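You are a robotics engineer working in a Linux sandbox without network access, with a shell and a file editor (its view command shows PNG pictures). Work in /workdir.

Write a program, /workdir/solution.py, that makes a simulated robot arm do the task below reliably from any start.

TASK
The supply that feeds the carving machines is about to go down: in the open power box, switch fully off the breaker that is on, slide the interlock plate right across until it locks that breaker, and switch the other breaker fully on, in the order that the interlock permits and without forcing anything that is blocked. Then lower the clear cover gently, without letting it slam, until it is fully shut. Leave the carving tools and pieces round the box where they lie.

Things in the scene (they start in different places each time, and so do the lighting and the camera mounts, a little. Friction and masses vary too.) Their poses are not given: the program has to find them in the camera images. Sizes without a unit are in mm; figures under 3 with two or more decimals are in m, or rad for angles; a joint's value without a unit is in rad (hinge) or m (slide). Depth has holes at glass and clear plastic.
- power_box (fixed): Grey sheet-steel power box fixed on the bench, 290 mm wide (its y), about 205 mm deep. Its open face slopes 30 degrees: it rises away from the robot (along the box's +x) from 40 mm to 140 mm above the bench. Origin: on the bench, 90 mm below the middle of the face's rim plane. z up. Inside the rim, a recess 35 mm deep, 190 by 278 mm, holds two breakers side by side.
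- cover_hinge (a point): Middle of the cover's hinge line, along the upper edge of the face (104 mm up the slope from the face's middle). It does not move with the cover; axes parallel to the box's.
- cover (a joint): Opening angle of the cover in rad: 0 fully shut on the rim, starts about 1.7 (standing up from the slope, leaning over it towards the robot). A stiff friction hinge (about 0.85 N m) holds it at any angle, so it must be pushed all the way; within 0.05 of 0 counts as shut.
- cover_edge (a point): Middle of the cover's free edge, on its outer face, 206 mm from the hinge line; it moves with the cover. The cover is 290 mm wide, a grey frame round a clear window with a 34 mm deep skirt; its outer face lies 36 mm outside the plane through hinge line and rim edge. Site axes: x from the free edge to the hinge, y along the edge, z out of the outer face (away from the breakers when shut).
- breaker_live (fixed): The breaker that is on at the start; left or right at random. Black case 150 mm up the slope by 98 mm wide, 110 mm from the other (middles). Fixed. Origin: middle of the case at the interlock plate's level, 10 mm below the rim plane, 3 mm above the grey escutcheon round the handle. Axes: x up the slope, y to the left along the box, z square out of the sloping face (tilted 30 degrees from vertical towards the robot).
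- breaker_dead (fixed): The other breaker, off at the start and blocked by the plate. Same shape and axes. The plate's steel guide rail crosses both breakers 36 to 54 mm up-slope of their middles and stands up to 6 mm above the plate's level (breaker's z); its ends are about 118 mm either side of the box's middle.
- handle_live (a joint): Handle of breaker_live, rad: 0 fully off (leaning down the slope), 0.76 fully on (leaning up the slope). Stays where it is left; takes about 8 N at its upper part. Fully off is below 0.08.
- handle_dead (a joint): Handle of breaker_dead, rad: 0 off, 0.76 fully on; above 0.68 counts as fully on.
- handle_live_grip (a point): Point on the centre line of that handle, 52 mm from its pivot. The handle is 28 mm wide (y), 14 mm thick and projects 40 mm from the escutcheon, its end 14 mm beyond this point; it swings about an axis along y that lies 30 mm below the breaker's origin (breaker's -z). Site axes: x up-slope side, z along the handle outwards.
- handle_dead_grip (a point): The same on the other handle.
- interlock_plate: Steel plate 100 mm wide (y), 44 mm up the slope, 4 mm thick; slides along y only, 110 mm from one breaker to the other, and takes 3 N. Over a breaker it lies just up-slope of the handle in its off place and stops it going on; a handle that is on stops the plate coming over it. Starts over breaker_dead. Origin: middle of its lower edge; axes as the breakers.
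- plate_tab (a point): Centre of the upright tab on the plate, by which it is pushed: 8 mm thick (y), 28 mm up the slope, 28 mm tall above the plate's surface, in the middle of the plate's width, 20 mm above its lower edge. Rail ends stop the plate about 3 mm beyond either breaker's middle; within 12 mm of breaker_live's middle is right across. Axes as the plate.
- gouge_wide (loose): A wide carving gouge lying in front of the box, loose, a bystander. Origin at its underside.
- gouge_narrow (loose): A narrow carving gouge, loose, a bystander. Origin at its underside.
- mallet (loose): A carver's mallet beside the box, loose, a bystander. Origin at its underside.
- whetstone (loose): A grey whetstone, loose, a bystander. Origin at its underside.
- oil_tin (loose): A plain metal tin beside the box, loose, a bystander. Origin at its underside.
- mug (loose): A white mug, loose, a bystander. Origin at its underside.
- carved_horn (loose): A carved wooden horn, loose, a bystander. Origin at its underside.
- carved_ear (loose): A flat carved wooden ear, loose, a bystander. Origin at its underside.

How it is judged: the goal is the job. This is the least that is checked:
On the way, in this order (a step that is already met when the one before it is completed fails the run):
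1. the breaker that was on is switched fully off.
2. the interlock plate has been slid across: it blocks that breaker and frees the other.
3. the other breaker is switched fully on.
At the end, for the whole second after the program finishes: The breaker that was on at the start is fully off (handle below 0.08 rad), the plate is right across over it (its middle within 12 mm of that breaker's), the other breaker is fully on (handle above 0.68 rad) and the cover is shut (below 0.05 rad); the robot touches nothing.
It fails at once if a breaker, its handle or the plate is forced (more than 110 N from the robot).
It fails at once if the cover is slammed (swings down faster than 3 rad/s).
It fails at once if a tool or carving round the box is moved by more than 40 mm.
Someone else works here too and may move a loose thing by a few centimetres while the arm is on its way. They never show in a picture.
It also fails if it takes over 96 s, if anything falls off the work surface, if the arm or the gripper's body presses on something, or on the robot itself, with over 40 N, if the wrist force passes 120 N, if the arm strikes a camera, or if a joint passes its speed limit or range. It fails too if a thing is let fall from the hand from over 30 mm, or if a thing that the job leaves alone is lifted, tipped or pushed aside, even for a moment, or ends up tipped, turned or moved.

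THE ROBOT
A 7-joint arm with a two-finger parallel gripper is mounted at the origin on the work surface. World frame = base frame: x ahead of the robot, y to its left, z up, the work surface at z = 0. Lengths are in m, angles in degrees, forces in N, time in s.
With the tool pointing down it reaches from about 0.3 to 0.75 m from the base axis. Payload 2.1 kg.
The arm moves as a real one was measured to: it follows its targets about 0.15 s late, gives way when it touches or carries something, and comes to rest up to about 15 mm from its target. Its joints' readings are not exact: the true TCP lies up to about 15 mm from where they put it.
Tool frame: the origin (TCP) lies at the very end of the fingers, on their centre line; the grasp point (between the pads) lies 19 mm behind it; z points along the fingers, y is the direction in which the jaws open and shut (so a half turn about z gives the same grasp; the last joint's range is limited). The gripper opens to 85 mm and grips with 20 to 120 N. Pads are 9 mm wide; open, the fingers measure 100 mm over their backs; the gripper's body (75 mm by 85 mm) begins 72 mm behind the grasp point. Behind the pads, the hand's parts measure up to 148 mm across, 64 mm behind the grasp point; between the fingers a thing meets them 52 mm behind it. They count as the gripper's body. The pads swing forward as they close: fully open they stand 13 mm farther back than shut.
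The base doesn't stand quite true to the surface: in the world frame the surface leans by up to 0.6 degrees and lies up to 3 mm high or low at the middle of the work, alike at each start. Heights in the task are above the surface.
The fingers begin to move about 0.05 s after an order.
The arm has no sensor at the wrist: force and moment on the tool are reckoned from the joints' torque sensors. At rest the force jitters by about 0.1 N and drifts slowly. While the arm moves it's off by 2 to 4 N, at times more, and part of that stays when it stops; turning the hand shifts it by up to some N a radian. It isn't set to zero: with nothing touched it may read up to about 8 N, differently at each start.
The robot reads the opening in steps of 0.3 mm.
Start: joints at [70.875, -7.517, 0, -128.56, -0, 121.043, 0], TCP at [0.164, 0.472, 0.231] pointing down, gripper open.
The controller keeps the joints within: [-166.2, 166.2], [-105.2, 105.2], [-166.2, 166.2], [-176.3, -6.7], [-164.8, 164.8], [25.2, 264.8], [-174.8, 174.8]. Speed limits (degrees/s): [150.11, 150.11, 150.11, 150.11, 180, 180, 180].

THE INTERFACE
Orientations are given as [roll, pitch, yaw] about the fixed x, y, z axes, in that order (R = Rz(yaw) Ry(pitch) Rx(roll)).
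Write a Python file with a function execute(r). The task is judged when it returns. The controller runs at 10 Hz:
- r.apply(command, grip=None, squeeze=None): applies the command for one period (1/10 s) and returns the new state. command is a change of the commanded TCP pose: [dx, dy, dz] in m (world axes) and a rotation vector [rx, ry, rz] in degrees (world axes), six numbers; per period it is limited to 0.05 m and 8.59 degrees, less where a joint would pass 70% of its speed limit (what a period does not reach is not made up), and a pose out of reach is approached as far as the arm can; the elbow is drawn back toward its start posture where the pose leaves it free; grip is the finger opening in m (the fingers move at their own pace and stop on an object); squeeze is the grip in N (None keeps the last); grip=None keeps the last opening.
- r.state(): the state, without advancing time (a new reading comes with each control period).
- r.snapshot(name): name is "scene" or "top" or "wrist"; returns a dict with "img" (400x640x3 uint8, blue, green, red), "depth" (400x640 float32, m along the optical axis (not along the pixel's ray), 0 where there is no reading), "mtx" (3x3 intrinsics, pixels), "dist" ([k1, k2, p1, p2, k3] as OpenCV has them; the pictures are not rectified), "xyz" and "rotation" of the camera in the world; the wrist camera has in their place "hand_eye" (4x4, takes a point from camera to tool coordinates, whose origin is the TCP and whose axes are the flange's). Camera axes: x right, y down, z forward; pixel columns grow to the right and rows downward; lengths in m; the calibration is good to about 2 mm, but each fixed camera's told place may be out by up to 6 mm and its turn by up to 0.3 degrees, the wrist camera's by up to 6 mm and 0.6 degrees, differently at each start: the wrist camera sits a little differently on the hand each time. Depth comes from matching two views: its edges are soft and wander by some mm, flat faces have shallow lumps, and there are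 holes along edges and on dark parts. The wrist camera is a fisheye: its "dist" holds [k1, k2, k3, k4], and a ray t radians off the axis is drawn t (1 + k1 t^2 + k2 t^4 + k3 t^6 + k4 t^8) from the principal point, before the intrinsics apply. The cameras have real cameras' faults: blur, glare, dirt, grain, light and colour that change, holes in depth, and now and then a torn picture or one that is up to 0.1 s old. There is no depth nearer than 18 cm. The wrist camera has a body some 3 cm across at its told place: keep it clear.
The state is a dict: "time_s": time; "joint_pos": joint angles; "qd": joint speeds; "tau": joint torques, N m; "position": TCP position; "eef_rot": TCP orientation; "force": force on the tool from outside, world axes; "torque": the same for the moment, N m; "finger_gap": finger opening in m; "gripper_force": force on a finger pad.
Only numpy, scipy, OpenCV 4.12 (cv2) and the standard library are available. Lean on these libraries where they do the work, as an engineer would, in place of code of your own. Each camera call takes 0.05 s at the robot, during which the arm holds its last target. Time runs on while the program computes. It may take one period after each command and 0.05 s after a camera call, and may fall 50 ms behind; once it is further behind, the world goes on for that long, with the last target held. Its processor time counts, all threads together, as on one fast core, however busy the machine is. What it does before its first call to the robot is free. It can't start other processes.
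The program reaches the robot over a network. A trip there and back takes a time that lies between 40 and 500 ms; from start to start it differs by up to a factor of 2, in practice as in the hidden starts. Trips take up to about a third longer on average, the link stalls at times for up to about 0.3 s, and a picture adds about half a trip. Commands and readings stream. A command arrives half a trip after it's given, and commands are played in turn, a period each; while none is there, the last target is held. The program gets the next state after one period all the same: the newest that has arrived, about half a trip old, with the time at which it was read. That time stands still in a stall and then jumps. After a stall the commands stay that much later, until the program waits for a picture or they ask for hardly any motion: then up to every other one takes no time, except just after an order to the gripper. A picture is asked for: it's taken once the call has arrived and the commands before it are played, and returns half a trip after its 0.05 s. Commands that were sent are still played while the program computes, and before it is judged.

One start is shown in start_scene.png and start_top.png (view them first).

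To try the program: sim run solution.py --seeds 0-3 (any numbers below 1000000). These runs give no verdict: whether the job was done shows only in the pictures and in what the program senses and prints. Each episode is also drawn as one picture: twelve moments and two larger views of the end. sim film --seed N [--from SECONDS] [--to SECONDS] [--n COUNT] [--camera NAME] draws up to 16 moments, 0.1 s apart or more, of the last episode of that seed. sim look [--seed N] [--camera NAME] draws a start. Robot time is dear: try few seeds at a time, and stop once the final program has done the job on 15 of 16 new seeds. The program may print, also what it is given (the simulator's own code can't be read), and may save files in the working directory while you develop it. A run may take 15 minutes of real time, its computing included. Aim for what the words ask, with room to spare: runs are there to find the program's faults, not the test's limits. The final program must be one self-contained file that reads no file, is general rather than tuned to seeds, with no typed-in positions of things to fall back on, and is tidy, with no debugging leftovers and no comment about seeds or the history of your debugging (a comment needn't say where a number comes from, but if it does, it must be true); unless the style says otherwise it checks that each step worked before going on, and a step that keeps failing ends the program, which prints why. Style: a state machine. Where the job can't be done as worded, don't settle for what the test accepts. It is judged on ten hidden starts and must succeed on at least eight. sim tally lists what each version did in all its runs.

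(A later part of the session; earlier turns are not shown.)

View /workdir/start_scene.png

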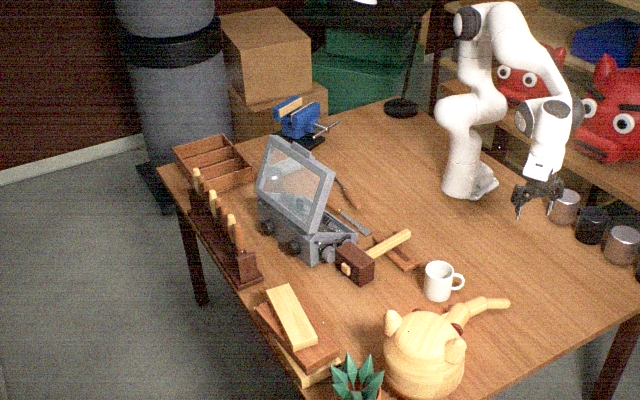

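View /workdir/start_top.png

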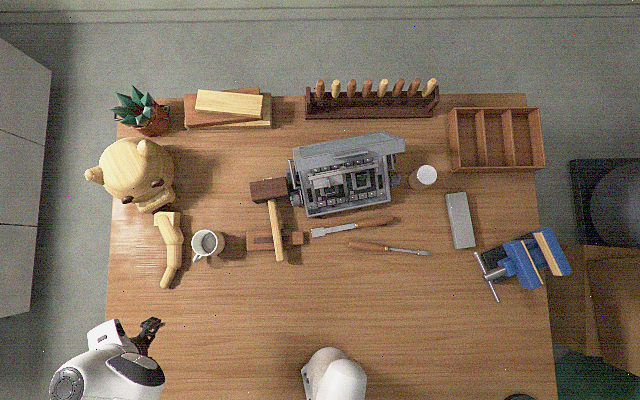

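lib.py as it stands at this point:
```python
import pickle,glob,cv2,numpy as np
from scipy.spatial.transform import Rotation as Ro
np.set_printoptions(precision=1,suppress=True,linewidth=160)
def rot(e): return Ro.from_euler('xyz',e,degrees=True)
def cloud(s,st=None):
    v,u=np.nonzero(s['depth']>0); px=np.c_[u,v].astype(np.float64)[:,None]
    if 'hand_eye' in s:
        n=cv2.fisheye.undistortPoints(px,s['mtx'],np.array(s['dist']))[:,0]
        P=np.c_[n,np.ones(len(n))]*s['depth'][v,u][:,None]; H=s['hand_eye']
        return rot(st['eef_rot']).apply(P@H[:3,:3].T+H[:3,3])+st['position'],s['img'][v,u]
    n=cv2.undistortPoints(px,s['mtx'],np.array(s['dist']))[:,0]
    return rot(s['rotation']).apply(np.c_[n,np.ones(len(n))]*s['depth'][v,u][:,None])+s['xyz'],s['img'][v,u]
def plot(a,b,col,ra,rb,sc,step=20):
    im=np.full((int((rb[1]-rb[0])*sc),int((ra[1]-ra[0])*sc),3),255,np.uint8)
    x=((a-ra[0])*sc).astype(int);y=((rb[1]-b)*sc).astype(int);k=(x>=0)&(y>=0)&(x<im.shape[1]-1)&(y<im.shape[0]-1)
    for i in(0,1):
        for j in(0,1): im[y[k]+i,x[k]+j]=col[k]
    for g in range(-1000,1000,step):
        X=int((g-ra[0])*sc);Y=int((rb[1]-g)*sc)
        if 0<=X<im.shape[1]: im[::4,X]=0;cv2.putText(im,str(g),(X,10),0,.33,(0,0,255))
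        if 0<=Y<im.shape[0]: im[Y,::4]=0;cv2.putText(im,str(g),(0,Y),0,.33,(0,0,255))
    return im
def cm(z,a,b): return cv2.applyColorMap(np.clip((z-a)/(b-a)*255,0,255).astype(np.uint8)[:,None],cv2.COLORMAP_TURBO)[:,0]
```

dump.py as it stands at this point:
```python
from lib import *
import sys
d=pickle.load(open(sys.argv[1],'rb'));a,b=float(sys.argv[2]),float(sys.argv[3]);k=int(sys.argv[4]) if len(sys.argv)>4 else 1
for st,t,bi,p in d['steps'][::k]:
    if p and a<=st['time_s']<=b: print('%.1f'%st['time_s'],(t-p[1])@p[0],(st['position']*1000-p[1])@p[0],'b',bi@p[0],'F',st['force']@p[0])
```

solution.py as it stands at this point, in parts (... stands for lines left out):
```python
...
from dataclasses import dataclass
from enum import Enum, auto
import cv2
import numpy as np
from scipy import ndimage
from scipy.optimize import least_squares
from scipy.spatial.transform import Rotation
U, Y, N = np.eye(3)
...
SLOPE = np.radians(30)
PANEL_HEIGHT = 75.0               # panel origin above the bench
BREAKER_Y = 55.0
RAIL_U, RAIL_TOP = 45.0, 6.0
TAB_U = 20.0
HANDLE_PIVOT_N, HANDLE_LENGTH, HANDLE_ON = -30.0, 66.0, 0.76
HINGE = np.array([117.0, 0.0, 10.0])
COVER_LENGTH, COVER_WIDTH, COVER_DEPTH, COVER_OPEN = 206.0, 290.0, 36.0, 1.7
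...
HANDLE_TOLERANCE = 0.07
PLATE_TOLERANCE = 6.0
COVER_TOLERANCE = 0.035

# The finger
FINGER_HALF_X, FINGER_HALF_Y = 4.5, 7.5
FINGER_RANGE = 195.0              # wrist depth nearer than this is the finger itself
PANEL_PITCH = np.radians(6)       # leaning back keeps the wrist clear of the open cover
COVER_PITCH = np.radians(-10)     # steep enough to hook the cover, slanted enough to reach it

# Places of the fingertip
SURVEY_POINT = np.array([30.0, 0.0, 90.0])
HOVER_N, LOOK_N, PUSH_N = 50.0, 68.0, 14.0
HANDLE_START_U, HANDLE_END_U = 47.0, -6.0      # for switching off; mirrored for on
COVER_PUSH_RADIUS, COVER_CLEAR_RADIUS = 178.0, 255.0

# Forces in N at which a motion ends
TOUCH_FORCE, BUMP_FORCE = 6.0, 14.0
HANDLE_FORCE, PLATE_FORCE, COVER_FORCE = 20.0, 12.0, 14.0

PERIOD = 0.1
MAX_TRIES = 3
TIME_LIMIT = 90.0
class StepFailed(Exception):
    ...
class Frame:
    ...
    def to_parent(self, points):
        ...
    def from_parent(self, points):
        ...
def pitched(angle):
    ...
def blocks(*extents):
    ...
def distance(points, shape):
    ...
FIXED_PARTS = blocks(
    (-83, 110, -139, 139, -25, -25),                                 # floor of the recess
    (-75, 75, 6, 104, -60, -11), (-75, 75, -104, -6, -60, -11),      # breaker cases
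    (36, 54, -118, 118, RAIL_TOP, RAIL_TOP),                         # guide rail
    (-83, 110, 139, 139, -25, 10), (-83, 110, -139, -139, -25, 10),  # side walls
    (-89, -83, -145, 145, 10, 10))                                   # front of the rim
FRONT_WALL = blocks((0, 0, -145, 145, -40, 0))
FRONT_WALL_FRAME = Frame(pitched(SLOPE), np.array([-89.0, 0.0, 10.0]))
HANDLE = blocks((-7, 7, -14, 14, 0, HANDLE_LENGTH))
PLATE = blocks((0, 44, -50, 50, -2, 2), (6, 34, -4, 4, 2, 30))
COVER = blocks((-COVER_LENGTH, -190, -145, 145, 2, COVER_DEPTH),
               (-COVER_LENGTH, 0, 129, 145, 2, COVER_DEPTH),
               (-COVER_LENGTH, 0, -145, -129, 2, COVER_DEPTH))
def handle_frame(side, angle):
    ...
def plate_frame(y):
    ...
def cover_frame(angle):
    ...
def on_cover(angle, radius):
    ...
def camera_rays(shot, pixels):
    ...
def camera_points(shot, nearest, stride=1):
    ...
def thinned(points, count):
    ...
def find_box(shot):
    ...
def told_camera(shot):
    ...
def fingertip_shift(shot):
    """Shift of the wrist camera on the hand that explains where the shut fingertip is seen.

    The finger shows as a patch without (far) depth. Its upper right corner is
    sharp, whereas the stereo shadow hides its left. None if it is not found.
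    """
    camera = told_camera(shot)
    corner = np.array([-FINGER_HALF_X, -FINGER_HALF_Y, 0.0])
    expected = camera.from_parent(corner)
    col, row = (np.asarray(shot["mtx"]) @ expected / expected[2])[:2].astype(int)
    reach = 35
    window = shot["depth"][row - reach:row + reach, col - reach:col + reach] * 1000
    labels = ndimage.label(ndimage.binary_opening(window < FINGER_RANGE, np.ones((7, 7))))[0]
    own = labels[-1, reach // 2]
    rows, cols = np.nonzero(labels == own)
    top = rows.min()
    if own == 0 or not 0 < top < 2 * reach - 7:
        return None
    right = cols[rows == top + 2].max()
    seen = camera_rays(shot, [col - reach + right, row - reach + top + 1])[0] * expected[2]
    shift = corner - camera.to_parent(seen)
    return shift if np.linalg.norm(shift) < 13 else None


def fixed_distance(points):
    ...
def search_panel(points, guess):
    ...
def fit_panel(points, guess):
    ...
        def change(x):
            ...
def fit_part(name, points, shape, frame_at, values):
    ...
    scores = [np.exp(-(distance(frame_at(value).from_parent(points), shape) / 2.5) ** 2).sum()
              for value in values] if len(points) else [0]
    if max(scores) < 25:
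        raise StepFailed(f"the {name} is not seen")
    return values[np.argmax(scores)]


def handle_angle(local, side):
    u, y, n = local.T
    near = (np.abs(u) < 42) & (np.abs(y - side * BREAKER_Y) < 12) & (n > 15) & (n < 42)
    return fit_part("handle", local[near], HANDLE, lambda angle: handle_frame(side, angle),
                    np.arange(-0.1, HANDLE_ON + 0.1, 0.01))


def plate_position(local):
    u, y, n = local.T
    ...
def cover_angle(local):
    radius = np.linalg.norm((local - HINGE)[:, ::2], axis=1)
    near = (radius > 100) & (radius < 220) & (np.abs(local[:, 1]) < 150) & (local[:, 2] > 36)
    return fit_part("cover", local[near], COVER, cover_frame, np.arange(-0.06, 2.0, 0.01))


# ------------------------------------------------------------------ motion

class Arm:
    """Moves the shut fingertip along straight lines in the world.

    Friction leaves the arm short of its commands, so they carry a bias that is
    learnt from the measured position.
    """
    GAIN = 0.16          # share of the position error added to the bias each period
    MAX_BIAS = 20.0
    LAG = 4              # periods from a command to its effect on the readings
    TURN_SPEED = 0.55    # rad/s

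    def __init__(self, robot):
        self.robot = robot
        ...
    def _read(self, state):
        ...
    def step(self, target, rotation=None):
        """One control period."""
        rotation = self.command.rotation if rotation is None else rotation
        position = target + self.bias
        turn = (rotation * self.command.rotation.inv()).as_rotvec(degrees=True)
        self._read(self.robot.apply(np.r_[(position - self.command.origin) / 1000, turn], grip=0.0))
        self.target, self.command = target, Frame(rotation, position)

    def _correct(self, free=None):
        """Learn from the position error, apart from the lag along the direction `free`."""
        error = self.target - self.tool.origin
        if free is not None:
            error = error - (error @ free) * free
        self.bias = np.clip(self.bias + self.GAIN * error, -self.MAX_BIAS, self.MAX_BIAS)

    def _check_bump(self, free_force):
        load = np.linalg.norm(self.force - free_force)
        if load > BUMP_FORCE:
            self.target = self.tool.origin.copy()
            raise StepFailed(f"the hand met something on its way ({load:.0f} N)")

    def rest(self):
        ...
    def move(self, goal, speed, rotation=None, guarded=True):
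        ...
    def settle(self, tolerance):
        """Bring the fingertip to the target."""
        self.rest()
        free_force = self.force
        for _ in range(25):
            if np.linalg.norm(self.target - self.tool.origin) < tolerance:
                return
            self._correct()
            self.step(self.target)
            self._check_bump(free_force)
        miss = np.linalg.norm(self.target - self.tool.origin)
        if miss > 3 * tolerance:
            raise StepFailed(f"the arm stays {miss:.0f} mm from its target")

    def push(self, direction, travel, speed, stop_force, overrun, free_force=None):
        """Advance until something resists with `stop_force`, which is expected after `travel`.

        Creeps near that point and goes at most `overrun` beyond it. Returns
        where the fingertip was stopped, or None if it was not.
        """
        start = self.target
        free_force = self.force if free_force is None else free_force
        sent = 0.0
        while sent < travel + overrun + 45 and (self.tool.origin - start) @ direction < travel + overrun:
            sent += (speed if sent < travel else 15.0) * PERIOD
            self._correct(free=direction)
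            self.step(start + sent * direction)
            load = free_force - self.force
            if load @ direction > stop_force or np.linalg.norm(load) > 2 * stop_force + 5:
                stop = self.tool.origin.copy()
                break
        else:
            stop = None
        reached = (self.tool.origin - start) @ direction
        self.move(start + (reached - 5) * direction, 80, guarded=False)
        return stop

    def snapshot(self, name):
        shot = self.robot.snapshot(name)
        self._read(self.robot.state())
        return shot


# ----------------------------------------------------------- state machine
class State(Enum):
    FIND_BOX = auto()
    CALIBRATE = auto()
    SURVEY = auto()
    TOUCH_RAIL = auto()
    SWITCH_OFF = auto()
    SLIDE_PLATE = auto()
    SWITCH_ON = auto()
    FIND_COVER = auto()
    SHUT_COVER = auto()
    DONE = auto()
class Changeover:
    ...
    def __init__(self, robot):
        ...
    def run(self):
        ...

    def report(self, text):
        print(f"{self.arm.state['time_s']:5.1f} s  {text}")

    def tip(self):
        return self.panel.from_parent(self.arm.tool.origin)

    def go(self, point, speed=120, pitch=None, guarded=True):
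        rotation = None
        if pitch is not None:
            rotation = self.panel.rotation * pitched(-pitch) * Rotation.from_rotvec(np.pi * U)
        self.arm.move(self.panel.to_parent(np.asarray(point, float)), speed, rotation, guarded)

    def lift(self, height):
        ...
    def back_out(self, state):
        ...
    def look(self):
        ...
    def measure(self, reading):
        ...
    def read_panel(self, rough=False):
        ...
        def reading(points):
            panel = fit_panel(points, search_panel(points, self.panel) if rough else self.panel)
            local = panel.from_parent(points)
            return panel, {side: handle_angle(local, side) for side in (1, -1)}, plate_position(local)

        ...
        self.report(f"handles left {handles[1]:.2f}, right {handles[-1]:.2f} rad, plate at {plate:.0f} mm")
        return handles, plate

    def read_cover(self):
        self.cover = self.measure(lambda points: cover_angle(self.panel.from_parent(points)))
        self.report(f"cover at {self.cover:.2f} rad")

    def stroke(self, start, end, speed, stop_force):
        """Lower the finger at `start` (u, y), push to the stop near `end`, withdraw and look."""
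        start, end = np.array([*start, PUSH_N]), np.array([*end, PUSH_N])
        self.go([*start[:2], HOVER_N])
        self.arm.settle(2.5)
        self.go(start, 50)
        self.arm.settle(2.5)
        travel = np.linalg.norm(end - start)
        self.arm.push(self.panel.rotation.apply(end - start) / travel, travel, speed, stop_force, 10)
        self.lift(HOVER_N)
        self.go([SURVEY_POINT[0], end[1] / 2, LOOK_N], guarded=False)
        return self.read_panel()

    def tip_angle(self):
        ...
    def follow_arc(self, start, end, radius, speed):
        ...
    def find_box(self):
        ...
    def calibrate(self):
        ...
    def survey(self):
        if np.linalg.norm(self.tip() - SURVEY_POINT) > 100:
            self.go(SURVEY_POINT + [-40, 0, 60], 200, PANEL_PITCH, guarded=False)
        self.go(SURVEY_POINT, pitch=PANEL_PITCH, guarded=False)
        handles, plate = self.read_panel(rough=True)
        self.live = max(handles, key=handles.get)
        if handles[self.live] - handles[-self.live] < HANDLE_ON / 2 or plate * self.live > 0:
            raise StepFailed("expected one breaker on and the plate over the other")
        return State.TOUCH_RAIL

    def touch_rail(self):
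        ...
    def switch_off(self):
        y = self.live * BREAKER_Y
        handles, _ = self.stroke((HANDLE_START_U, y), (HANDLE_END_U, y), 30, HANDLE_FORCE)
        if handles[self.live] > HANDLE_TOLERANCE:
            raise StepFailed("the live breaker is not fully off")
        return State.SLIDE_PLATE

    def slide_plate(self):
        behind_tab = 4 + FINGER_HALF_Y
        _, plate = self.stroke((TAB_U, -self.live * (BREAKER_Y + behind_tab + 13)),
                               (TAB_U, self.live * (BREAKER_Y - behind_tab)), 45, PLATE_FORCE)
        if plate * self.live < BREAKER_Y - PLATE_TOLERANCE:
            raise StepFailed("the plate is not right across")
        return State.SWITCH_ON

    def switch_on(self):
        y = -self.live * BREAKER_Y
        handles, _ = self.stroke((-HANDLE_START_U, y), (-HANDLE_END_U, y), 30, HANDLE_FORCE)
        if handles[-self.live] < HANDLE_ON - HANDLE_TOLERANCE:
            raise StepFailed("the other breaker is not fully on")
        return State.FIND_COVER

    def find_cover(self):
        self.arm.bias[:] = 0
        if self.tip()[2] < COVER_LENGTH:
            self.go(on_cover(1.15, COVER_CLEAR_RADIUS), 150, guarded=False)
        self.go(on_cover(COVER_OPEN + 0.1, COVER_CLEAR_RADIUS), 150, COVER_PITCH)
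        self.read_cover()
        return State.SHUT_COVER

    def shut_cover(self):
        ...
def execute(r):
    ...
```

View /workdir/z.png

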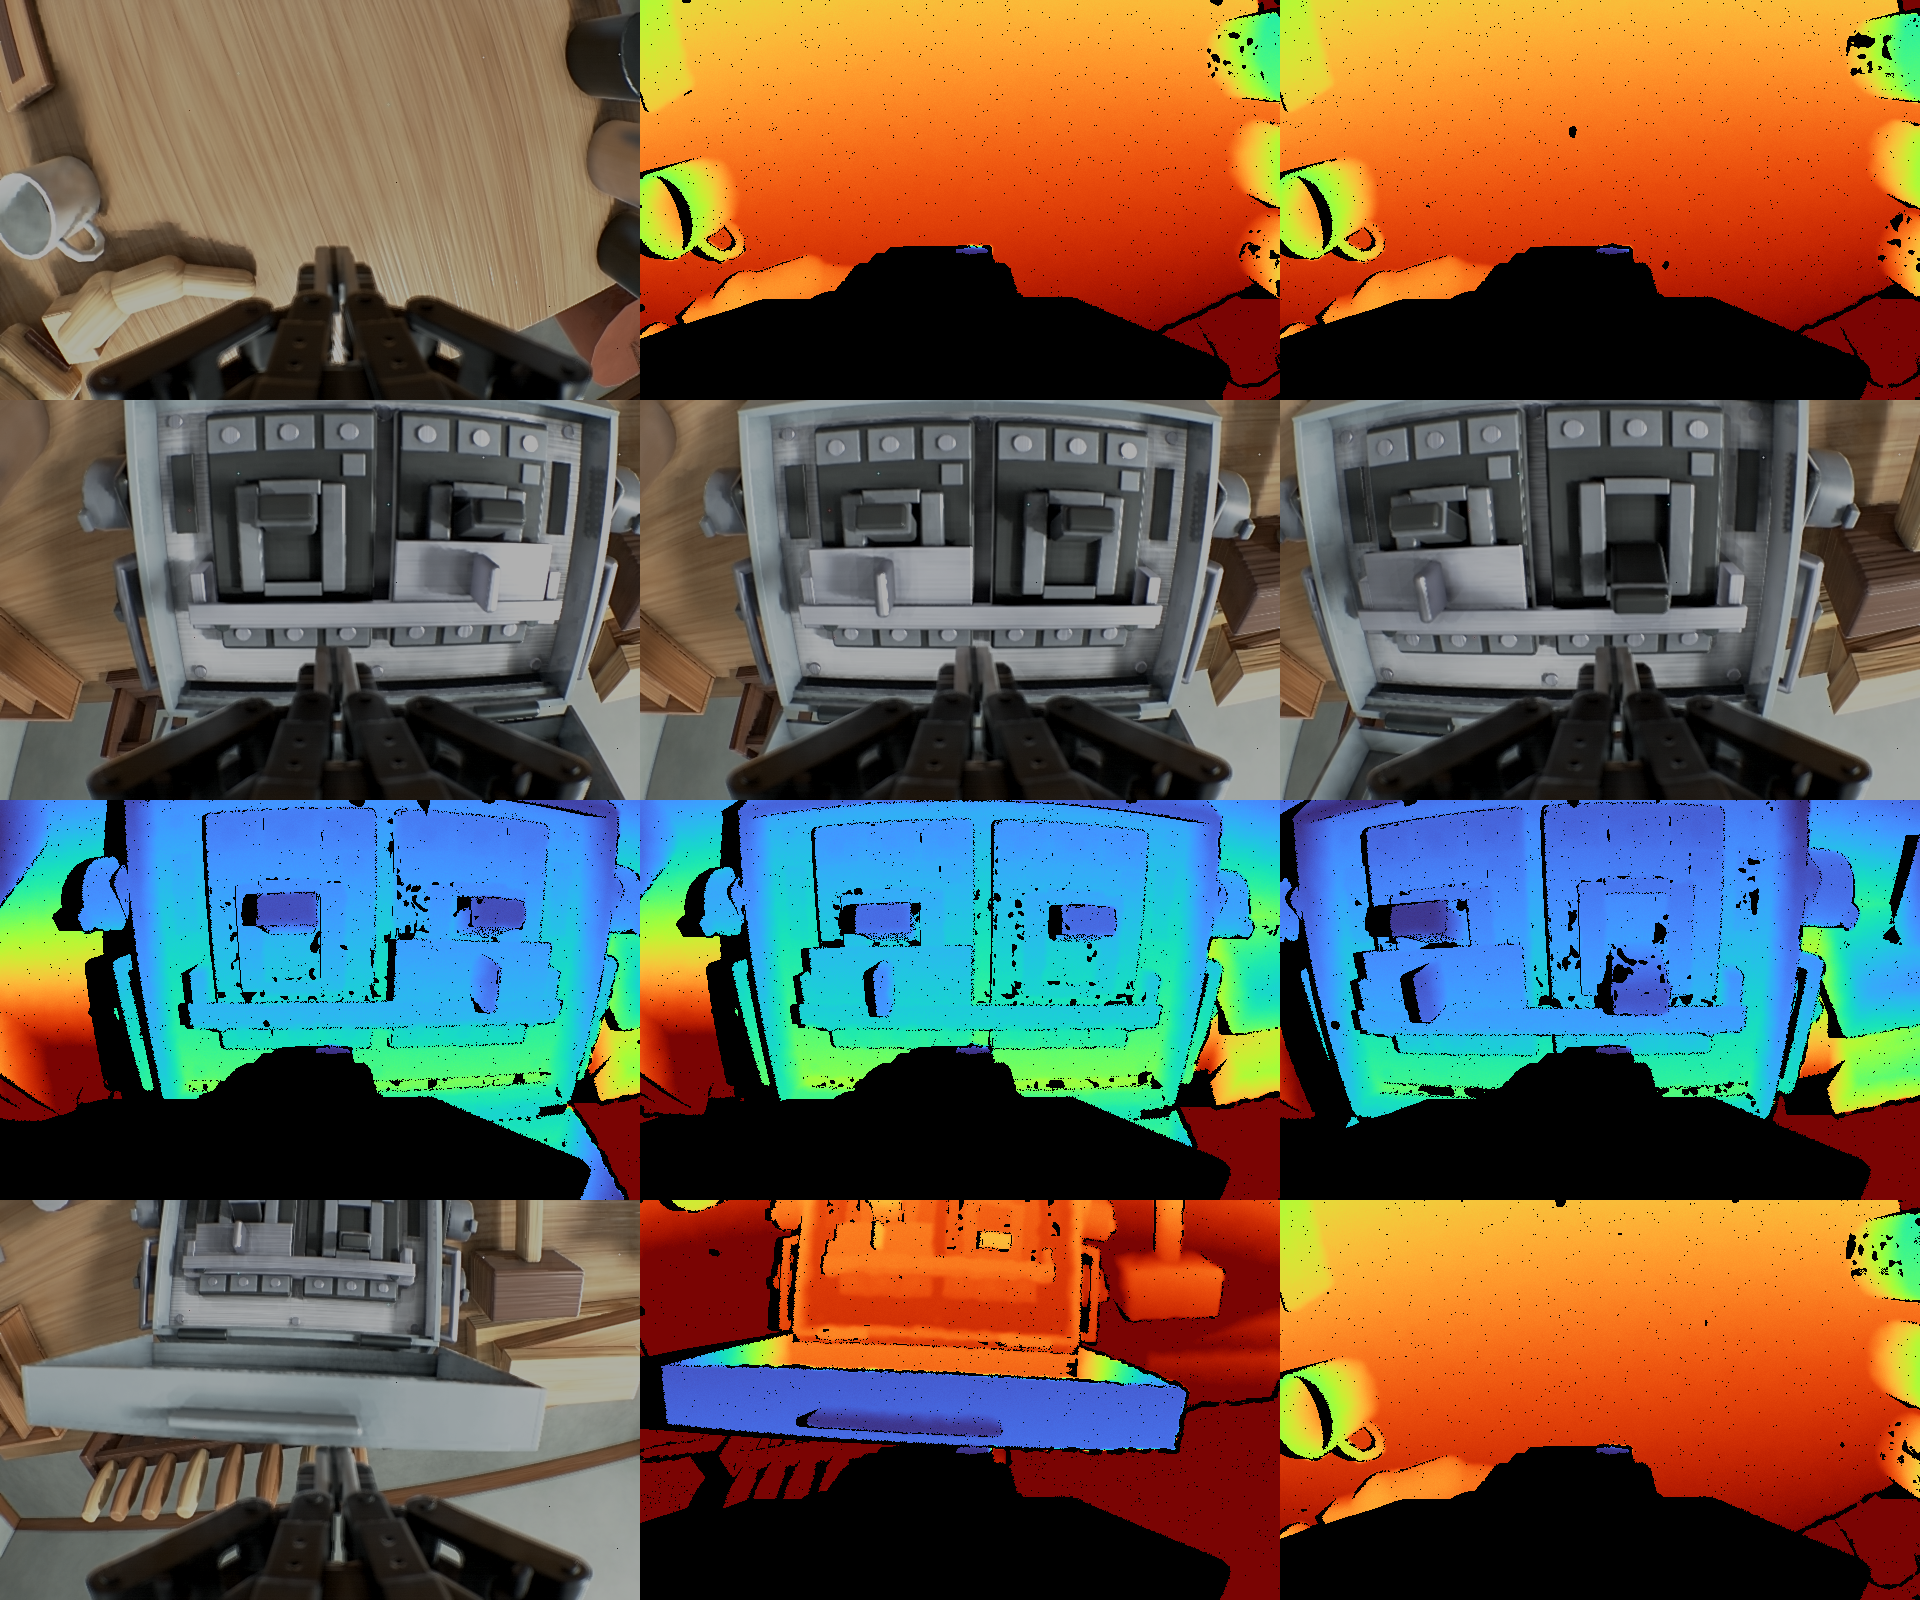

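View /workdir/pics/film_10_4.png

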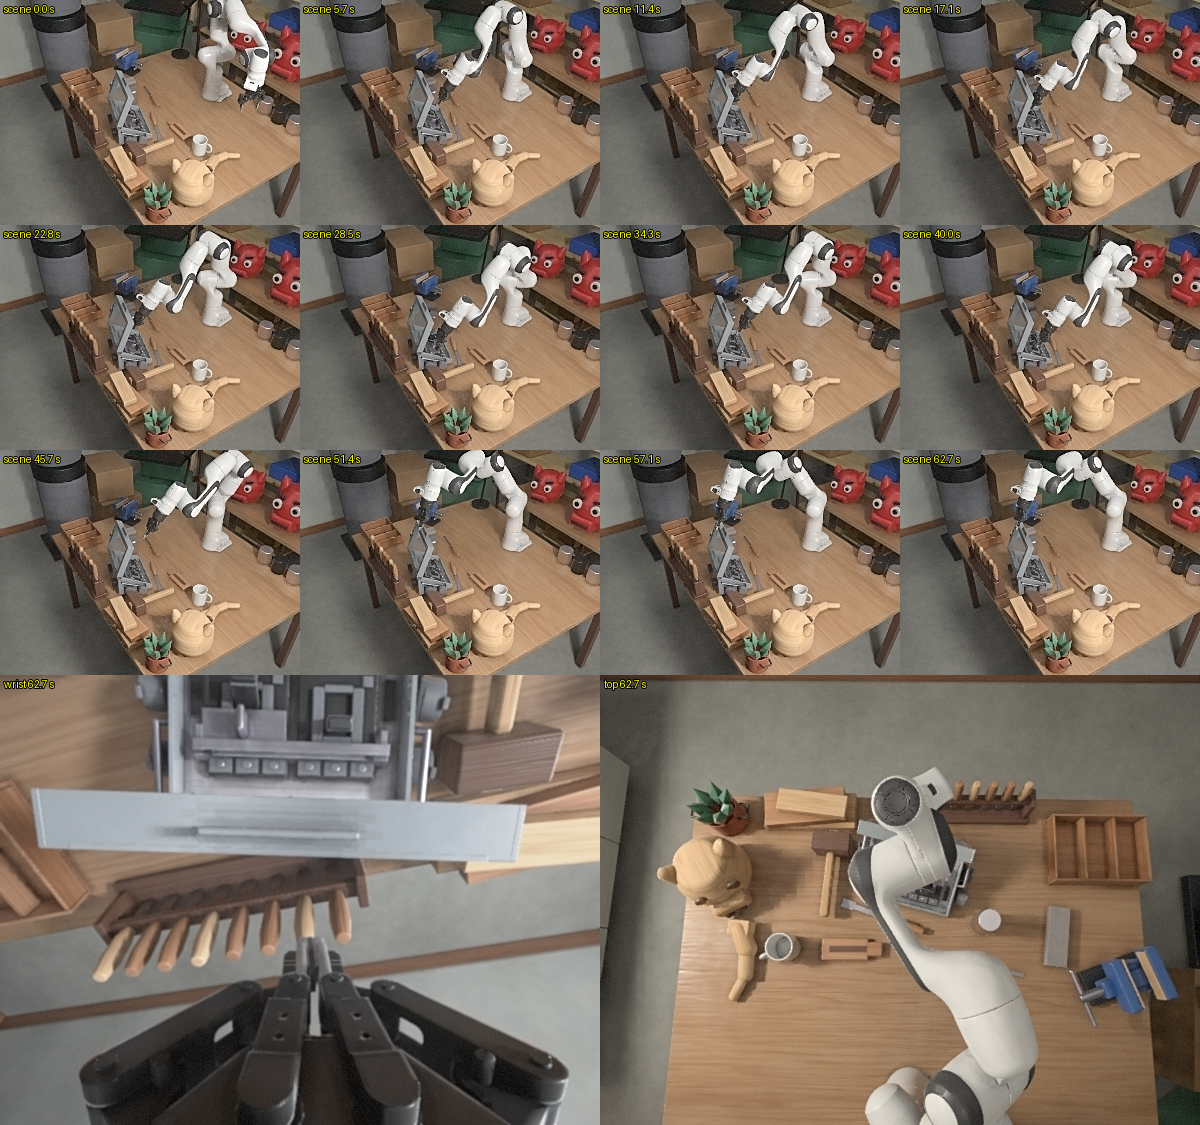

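```bash
cd /workdir; cat > kin.py <<'E'
from lib import *
A=[0,0,0,.0825,-.0825,0,.088];D=[.333,0,.316,0,.384,0,0];AL=np.array([0,-1,1,1,-1,1,1])*np.pi/2
q0=np.radians([70.875,-7.517,0,-128.56,0,121.043,0])
def fk(q,L):
    T=np.eye(4);Z=[];O=[]
    for a,d,al,t in zip(A,D,AL,q):
        c,s,ca,sa=np.cos(t),np.sin(t),np.cos(al),np.sin(al)
        T=T@np.array([[c,-s,0,a],[s*ca,c*ca,-sa,-d*sa],[s*sa,c*sa,ca,d*ca],[0,0,0,1]]);Z.append(T[:3,2]);O.append(T[:3,3])
    p=T[:3,3]+T[:3,2]*L;Z=np.array(Z)
    return p,T[:3,:3],np.vstack([np.cross(Z,p-np.array(O)).T,Z.T])
L=fk(q0,0)[0][2]-.231
def track(path,k,W=np.ones(7),q=q0,its=3):
    out=[];q=q.copy()
    for p,R in path:
        for i in range(its):
            pp,RR,J=fk(q,L);e=np.r_[p-pp,Ro.from_matrix(R@RR.T).as_rotvec()]
            Jp=J.T@np.linalg.inv(J@J.T+1e-5*np.eye(6));q=q+Jp@e+(k*(np.eye(7)-np.linalg.pinv(J)@J)@(W*(q0-q)) if i==0 else 0)
        out.append(q)
    return np.degrees(out)
if __name__=='__main__':
    print(L*1000)
    sets=[[s[0] for s in pickle.load(open('data/r_15347515998960.pkl','rb'))['steps']]]+[[l[2] for l in pickle.load(open(f,'rb'))['log']] for f in sorted(glob.glob('data/w_*'))]
    for W in(np.ones(7),np.r_[0,1,1,1,1,1,1.],np.r_[0,0,1,0,0,0,0.],np.r_[0,1,1,1,1,1,0.]):
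      for k in(0,.003,.01,.02,.05,.1):
        print(W,k,np.array([np.abs(track([(s['position'],rot(s['eef_rot']).as_matrix()) for s in S],k,W)-[s['joint_pos'] for s in S]).mean() for S in sets]))
E
python3 kin.py
```

```text
298.7398060945656
[1. 1. 1. 1. 1. 1. 1.] 0 [27.   4.4  5.1  9.8]
[1. 1. 1. 1. 1. 1. 1.] 0.003 [9.5 5.5 6.5 9.9]
[1. 1. 1. 1. 1. 1. 1.] 0.01 [12.7  7.6  8.9 10.2]
[1. 1. 1. 1. 1. 1. 1.] 0.02 [14.4  9.7 11.2 10.5]
[1. 1. 1. 1. 1. 1. 1.] 0.05 [16.3 13.2 14.  10.9]
[1. 1. 1. 1. 1. 1. 1.] 0.1 [17.  14.9 15.1 11.1]
[0. 1. 1. 1. 1. 1. 1.] 0 [27.   4.4  5.1  9.8]
[0. 1. 1. 1. 1. 1. 1.] 0.003 [22.1  3.8  4.6  8.4]
[0. 1. 1. 1. 1. 1. 1.] 0.01 [13.   3.   3.8  6. ]
[0. 1. 1. 1. 1. 1. 1.] 0.02 [12.4  2.4  3.3  3.9]
[0. 1. 1. 1. 1. 1. 1.] 0.05 [14.9  2.9  4.   1.8]
[0. 1. 1. 1. 1. 1. 1.] 0.1 [16.7  5.6  7.5  3. ]
[0. 0. 1. 0. 0. 0. 0.] 0 [27.   4.4  5.1  9.8]
[0. 0. 1. 0. 0. 0. 0.] 0.003 [29.   3.6  4.2  8.6]
[0. 0. 1. 0. 0. 0. 0.] 0.01 [31.4  2.2  2.5  6.1]
[0. 0. 1. 0. 0. 0. 0.] 0.02 [32.6  1.7  1.9  3.4]
[0. 0. 1. 0. 0. 0. 0.] 0.05 [33.2  1.9  2.3  1.8]
[0. 0. 1. 0. 0. 0. 0.] 0.1 [33.3  1.9  2.5  2. ]
[0. 1. 1. 1. 1. 1. 0.] 0 [27.   4.4  5.1  9.8]
[0. 1. 1. 1. 1. 1. 0.] 0.003 [28.5  3.6  4.3  8.4]
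[0. 1. 1. 1. 1. 1. 0.] 0.01 [21.7  2.4  2.9  5.9]
[0. 1. 1. 1. 1. 1. 0.] 0.02 [5.1 1.4 1.6 3.4]
[0. 1. 1. 1. 1. 1. 0.] 0.05 [12.2  0.3  0.3  0.5]
[0. 1. 1. 1. 1. 1. 0.] 0.1 [12.6  0.6  0.6  0.8]
```

```bash
cd /workdir; cat > plan.py <<'E'
from kin import *
import solution as S, itertools,sys
W=np.r_[0,1,1,1,1,1,0.]
def path(panel,live,pp,cp,transit,spin=0):
    p,R,_=fk(q0,L);cur=[p*1000,Ro.from_matrix(R)];out=[];marks=[]
    def go(pt,speed=120,pitch=None,hold=0):
        g=panel.to_parent(np.array(pt,float));R1=cur[1] if pitch is None else panel.rotation*S.pitched(-np.radians(pitch))*Ro.from_rotvec([np.pi,0,0])
        w=(R1*cur[1].inv()).as_rotvec();T=max(np.linalg.norm(g-cur[0])/speed,np.linalg.norm(w)/.55,.3)
        for t in np.linspace(0,1,int(np.ceil(T*10))+1)[1:]:
            s=t*t*(3-2*t);out.append(((cur[0]+s*(g-cur[0]))/1000,(Ro.from_rotvec(s*w)*cur[1]).as_matrix()))
        out.extend([out[-1]]*hold);cur[:]=g,R1
    go([-10,0,150],200,pp[0]);go([30,0,90],hold=6);go([45,0,6],40,pp[0],hold=10);go([45,0,50])
    for (a,b),pi in zip((((47,55*live),(-30,55*live)),((20,-80*live),(20,60*live)),((-47,-55*live),(30,-55*live))),pp):
        go([*a,50],120,pi,hold=12);go([*a,14],50,hold=12);go([*b,14],25);go([*b,50]);go([10,b[1]/2,75],hold=8)
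    marks.append(len(out))
    for pt,sp,pi in transit: go(pt,sp,pi)
    go(S.on_cover(1.8,255),100,cp,hold=20);go(S.on_cover(1.87,178),70,hold=10)
    marks.append(len(out))
    for a in np.linspace(1.87,0,62): go(S.on_cover(a,178),1000); del out[-2:]
    go([-60,0,130],80)
    return out,marks
def ev(*a):
    res=[]
    for x,y,yaw,live in itertools.product((605,660),(-90,0,90),(-18,0,18),(1,-1)):
        panel=S.Frame(Ro.from_euler('z',yaw,degrees=True)*S.pitched(-S.SLOPE),np.array([x,y,75.]))
        P,m=path(panel,live,*a);q=track(P,.05,W,its=2);v=abs(np.diff(q,axis=0))*10/np.r_[150,150,150,150,180,180,180]
        res.append([abs(q[:m[0],2]).max(),abs(q[:,2]).max(),abs(q[:,4]).max(),q[:,5].max(),q[:,3].max(),100*v[:m[0]].max(),100*v[m[0]:m[1]].max(),100*v[m[1]:].max()])
    res=np.array(res);print(a[:2],'\n  med',np.median(res,0),'\n  max',res.max(0),flush=True)
if __name__=='__main__':
    from multiprocessing import Pool
    c=S.on_cover(1.15,255)
    Pool(4).starmap(ev,[((6,6,6),-10,[(c,150,None)]),((0,0,0),-10,[(c,100,-10)]),((0,-6,-8),-10,[(c,100,-15)]),((0,-10,-14),-15,[(c,100,-20)]),((2,-8,-8),-15,[(c,100,-15)]),((-4,-10,-14),-15,[(c,100,-20)])])
E
OMP_NUM_THREADS=1 python3 plan.py
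```

```text
((0, 0, 0), -10) 
  med [ 48.6  48.6  53.  187.7 -93.8  42.1  22.6  14. ] 
  max [ 81.1  81.1 104.4 193.9 -85.3 122.5  25.4  16.2]
((6, 6, 6), -10) 
  med [ 55.4 132.   60.4 198.2 -93.8  63.3  94.2  14.1] 
  max [  173.5  1953.3  3824.9   243.2   -60.7   275.4 24999.5    71.2]
((0, -6, -8), -10) 
  med [ 46.8  46.8  40.7 185.1 -93.8  41.   18.6  14. ] 
  max [ 81.1  81.1  87.9 191.3 -85.3 101.7  20.5  16.2]
((0, -10, -14), -15) 
  med [ 46.8  46.8  40.7 185.1 -85.8  41.2  20.2  13.3] 
  max [ 81.1  81.1  87.9 191.3 -76.7 101.7  22.4  15.1]
((2, -8, -8), -15) 
  med [ 53.6  53.6  49.7 189.  -85.7  55.2  24.5  13.3] 
  max [141.  141.  104.  195.1 -76.7 143.8  30.3  15.1]
((-4, -10, -14), -15) 
  med [ 28.   28.   31.4 178.3 -85.8  23.6  20.2  13.3] 
  max [ 51.5  51.5  58.6 183.8 -76.7  36.5  22.4  15.1]
```

```bash
cd /workdir; python3 - <<'E'
s=open('solution.py').read()
def rep(a,b,c=1):
    global s
    assert s.count(a)>=1,a
    s=s.replace(a,b)
def between(a,b,new):
    global s
    i=s.index(a);j=s.index(b,i);s=s[:i]+new+s[j:]
between("PANEL_PITCH =","# Forces in N",'''SQUEEZE = 60.0

# Attitudes of the hand in the panel frame, as (lean up the slope, spin about the finger) in degrees.
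# Some lean keeps the wrist from straightening, where the elbow would swing out; the spin turns the
# bulge of the arm's last link away from the open cover.
HIGH_ATTITUDE = (4, 30)           # for places near the cover
LOW_ATTITUDE = (9, 30)
COVER_ATTITUDE = (14, 0)

# Places of the fingertip
LOOK_POINT = np.array([20.0, 0.0, 85.0])
HOVER_N, PUSH_N = 56.0, 13.0
HANDLE_START_U, HANDLE_END_U = 48.0, -3.0      # for switching off; mirrored for on
COVER_PUSH_RADIUS, COVER_CLEAR_RADIUS = 178.0, 255.0

''')
rep('''    labels = ndimage.label(ndimage.binary_opening(window < FINGER_RANGE, np.ones((7, 7))))[0]
''','''    near = window < 0.9 * np.median(window[:10])
    labels = ndimage.label(ndimage.binary_opening(near, np.ones((7, 7))))[0]
''')
rep('''def handle_angle(local, side):
    u, y, n = local.T
    near = (np.abs(u) < 42) & (np.abs(y - side * BREAKER_Y) < 12) & (n > 15) & (n < 42)
''','''def handle_angle(local, side, plate):
    u, y, n = local.T
    near = (np.abs(u) < 42) & (np.abs(y - side * BREAKER_Y) < 12) & (n > 15) & (n < 42)
    near &= (u < 0) | (np.abs(y - plate) > 25)      # not the plate's tab
''')
rep('''            return panel, {side: handle_angle(local, side) for side in (1, -1)}, plate_position(local)
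''','''            plate = plate_position(local)
            return panel, {side: handle_angle(local, side, plate) for side in (1, -1)}, plate
''')
rep('''        self._read(self.robot.apply(np.r_[(position - self.command.origin) / 1000, turn], grip=0.0))
''','''        change = np.r_[(position - self.command.origin) / 1000, turn]
        self._read(self.robot.apply(change, grip=0.0, squeeze=SQUEEZE))
''')
between("    def _correct(","    def _check_bump",'''    def _add_bias(self, change):
        self.bias = np.clip(self.bias + change, -self.MAX_BIAS, self.MAX_BIAS)

''')
rep("            self._correct()\n","            self._add_bias(self.GAIN * (self.target - self.tool.origin))\n")
rep("    MAX_BIAS = 20.0\n","    GIVE = 0.09          # mm per N and period by which a push yields to sideways force\n    MAX_BIAS = 30.0\n")
between("    def push(","    def snapshot",'''    def push(self, direction, travel, speed, stop_force, overrun, free_force=None):
        """Advance until something resists with `stop_force`, which is expected after `travel`.

        Sideways the finger keeps to its line softly, so that it can follow a
        handle's arc. It goes at most `overrun` too far, and is unloaded at the
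        end. Returns where the fingertip was stopped, or None if it was not.
        """
        start, free_bias = self.target, self.bias
        free_force = self.force if free_force is None else free_force
        sent, stop = 0.0, None
        while stop is None and sent < travel + self.MAX_LEAD:
            if (self.tool.origin - start) @ direction > travel + overrun:
                break
            sent += (speed if sent < travel else min(speed, self.CREEP_SPEED)) * PERIOD
            self.step(start + sent * direction)
            load = self.force - free_force
            drift = self.GAIN / 2 * (self.target - self.tool.origin) + self.GIVE * load
            self._add_bias(drift - (drift @ direction) * direction)
            if -load @ direction > stop_force or np.linalg.norm(load) > 2 * stop_force + 5:
                stop = self.tool.origin.copy()
        self.target, self.bias = self.command.origin - free_bias, free_bias
        self.move(self.tool.origin - 6 * direction, 80, guarded=False)
        return stop

''')
rep("    TURN_SPEED = 0.55    # rad/s\n","    TURN_SPEED = 0.55    # rad/s\n    CREEP_SPEED = 20.0   # mm/s\n    MAX_LEAD = 60.0      # how far a push may command the soft arm past its expected end\n")
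between("    def go(self","    def lift",'''    def go(self, point, speed=120, attitude=None, guarded=True):
        rotation = None
        if attitude is not None:
            lean, spin = attitude
            rotation = self.panel.rotation * Rotation.from_euler("YXZ", [lean, 180, spin], degrees=True)
        self.arm.move(self.panel.to_parent(np.asarray(point, float)), speed, rotation, guarded)

''')
rep("def stroke(self, start, end, speed, stop_force):","def stroke(self, start, end, attitude, speed, stop_force):")
rep("self.go([*start[:2], HOVER_N])","self.go([*start[:2], HOVER_N], attitude=attitude)")
rep("self.go([SURVEY_POINT[0], end[1] / 2, LOOK_N], guarded=False)","self.go(LOOK_POINT + end[1] / 2 * Y, attitude=LOW_ATTITUDE, guarded=False)")
rep("SURVEY_POINT + [-40, 0, 60], 200, PANEL_PITCH","LOOK_POINT + [-60, 0, 70], 200, LOW_ATTITUDE")
rep("self.go(SURVEY_POINT, pitch=PANEL_PITCH, guarded=False)","self.go(LOOK_POINT, attitude=HIGH_ATTITUDE, guarded=False)")
rep("SURVEY_POINT","LOOK_POINT")
rep("(HANDLE_END_U, y), 30,","(HANDLE_END_U, y), HIGH_ATTITUDE, 25,")
rep("(-HANDLE_END_U, y), 30,","(-HANDLE_END_U, y), LOW_ATTITUDE, 25,")
rep("behind_tab)), 45, PLATE_FORCE)","behind_tab)),\n                               LOW_ATTITUDE, 45, PLATE_FORCE)")
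rep("behind_tab = 4 + FINGER_HALF_Y","behind_tab = 13.0      # half the tab and half the finger")
rep("self.go(on_cover(1.15, COVER_CLEAR_RADIUS), 150, guarded=False)","self.go(on_cover(1.0, COVER_CLEAR_RADIUS), 120, guarded=False)")
rep("150, COVER_PITCH)","110, COVER_ATTITUDE)")
open('solution.py','w').write(s)
E
cat > t2.py <<'E'
from lib import *
import solution as S
d=pickle.load(open('data/r_15347515998960.pkl','rb'))
print([S.fingertip_shift(s[1]) for s in d['shots'][1:4]])
print(Ro.from_euler("YXZ", [9, 180, 30], degrees=True).as_matrix()*100)
E
python3 t2.py; sed -i 's/^    Pool.*/    Pool(4).starmap(ev,[((-4,-9,-9),-14,[(S.on_cover(1.0,255),120,None)])])/; s/(-30,55/(-45,55/' plan.py; OMP_NUM_THREADS=1 python3 plan.py
```

```text
[array([ 0.7,  1.3, -0.2]), array([ 1.2,  0.4, -0.3]), array([ 1.2,  0.9, -0.3])]
[[ 85.5 -49.4 -15.6]
 [-50.  -86.6  -0. ]
 [-13.5   7.8 -98.8]]
((-4, -9, -9), -14) 
  med [ 30.7  30.7  32.3 180.3 -87.5  25.1  24.3  13.4] 
  max [ 51.5  51.5  64.2 185.9 -78.5  50.3  26.7  15.3]
```

```bash
cd /workdir; cat solution.py wrap.txt > dev.py; sim run dev.py --seeds 5 | tee out.txt; python3 dump.py $(grep -o 'data/r_.*pkl' out.txt) 6 90 2
```

```text
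seed 5: ran (12.3 s, 1.02 s of it while the program computed)
  peaks (forces smoothed over 0.04 s; joint_speed as a share of its limit): {'wrist_N': 1.0, 'joint_speed': 0.2}
  printed:
      0.4 s  box at [633.  78.] mm
      1.1 s  wrist camera shifted by [ 3.3  2.2 -0.9] mm
      6.7 s  SURVEY failed (try 1): the handle is not seen
      8.6 s  SURVEY failed (try 2): the handle is not seen
     10.4 s  SURVEY failed (try 3): the handle is not seen
     10.9 s  giving up at SURVEY: the handle is not seen
    data/r_15645675274619.pkl
seed 5 drawn, picture: /workdir/pics/film_11_5.png
1 run
7.0 [20.  0. 85.] [13.5 -1.6 85.2] b [0. 0. 0.] F [ 1.7 -3.3 -0.5]
7.2 [20.  0. 85.] [13.5 -1.6 85.2] b [0. 0. 0.] F [ 1.6 -3.4 -0.5]
7.4 [20.  0. 85.] [13.5 -1.6 85.2] b [0. 0. 0.] F [ 1.6 -3.4 -0.6]
7.6 [20.  0. 85.] [13.5 -1.6 85.2] b [0. 0. 0.] F [ 1.6 -3.4 -0.5]
7.8 [20.  0. 85.] [13.5 -1.6 85.2] b [0. 0. 0.] F [ 1.6 -3.4 -0.5]
8.8 [20.  0. 85.] [13.5 -1.6 85.2] b [0. 0. 0.] F [ 1.6 -3.4 -0.5]
9.0 [20.  0. 85.] [13.5 -1.6 85.2] b [0. 0. 0.] F [ 1.6 -3.4 -0.5]
9.2 [20.  0. 85.] [13.5 -1.6 85.2] b [0. 0. 0.] F [ 1.7 -3.3 -0.5]
9.3 [20.  0. 85.] [13.5 -1.6 85.2] b [0. 0. 0.] F [ 1.7 -3.3 -0.4]
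9.6 [20.  0. 85.] [13.5 -1.6 85.1] b [0. 0. 0.] F [ 1.6 -3.4 -0.4]
9.8 [20.  0. 85.] [13.5 -1.6 85.2] b [0. 0. 0.] F [ 1.8 -3.3 -0.4]
10.7 [20.  0. 85.] [13.5 -1.6 85.1] b [0. 0. 0.] F [ 1.8 -3.3 -0.5]
10.9 [20.  0. 85.] [13.5 -1.6 85.1] b [0. 0. 0.] F [ 1.8 -3.3 -0.4]
```

```bash
cd /workdir; cat > show.py <<'E'
from lib import *
import sys
d=pickle.load(open(sys.argv[1],'rb'))
W=[s[1] for s in d['shots'] if s[0]=='wrist'];W=[W[int(i)] for i in sys.argv[2:]]
def dv(w): 
    c=cv2.applyColorMap(np.clip((w['depth']-.17)/0.2*255,0,255).astype(np.uint8),cv2.COLORMAP_TURBO);c[w['depth']==0]=0;return c
cv2.imwrite('z.png',np.vstack([np.hstack([w['img'],dv(w)]) for w in W]))
E
python3 show.py data/r_15645675274619.pkl 3 6
```

View /workdir/z.png

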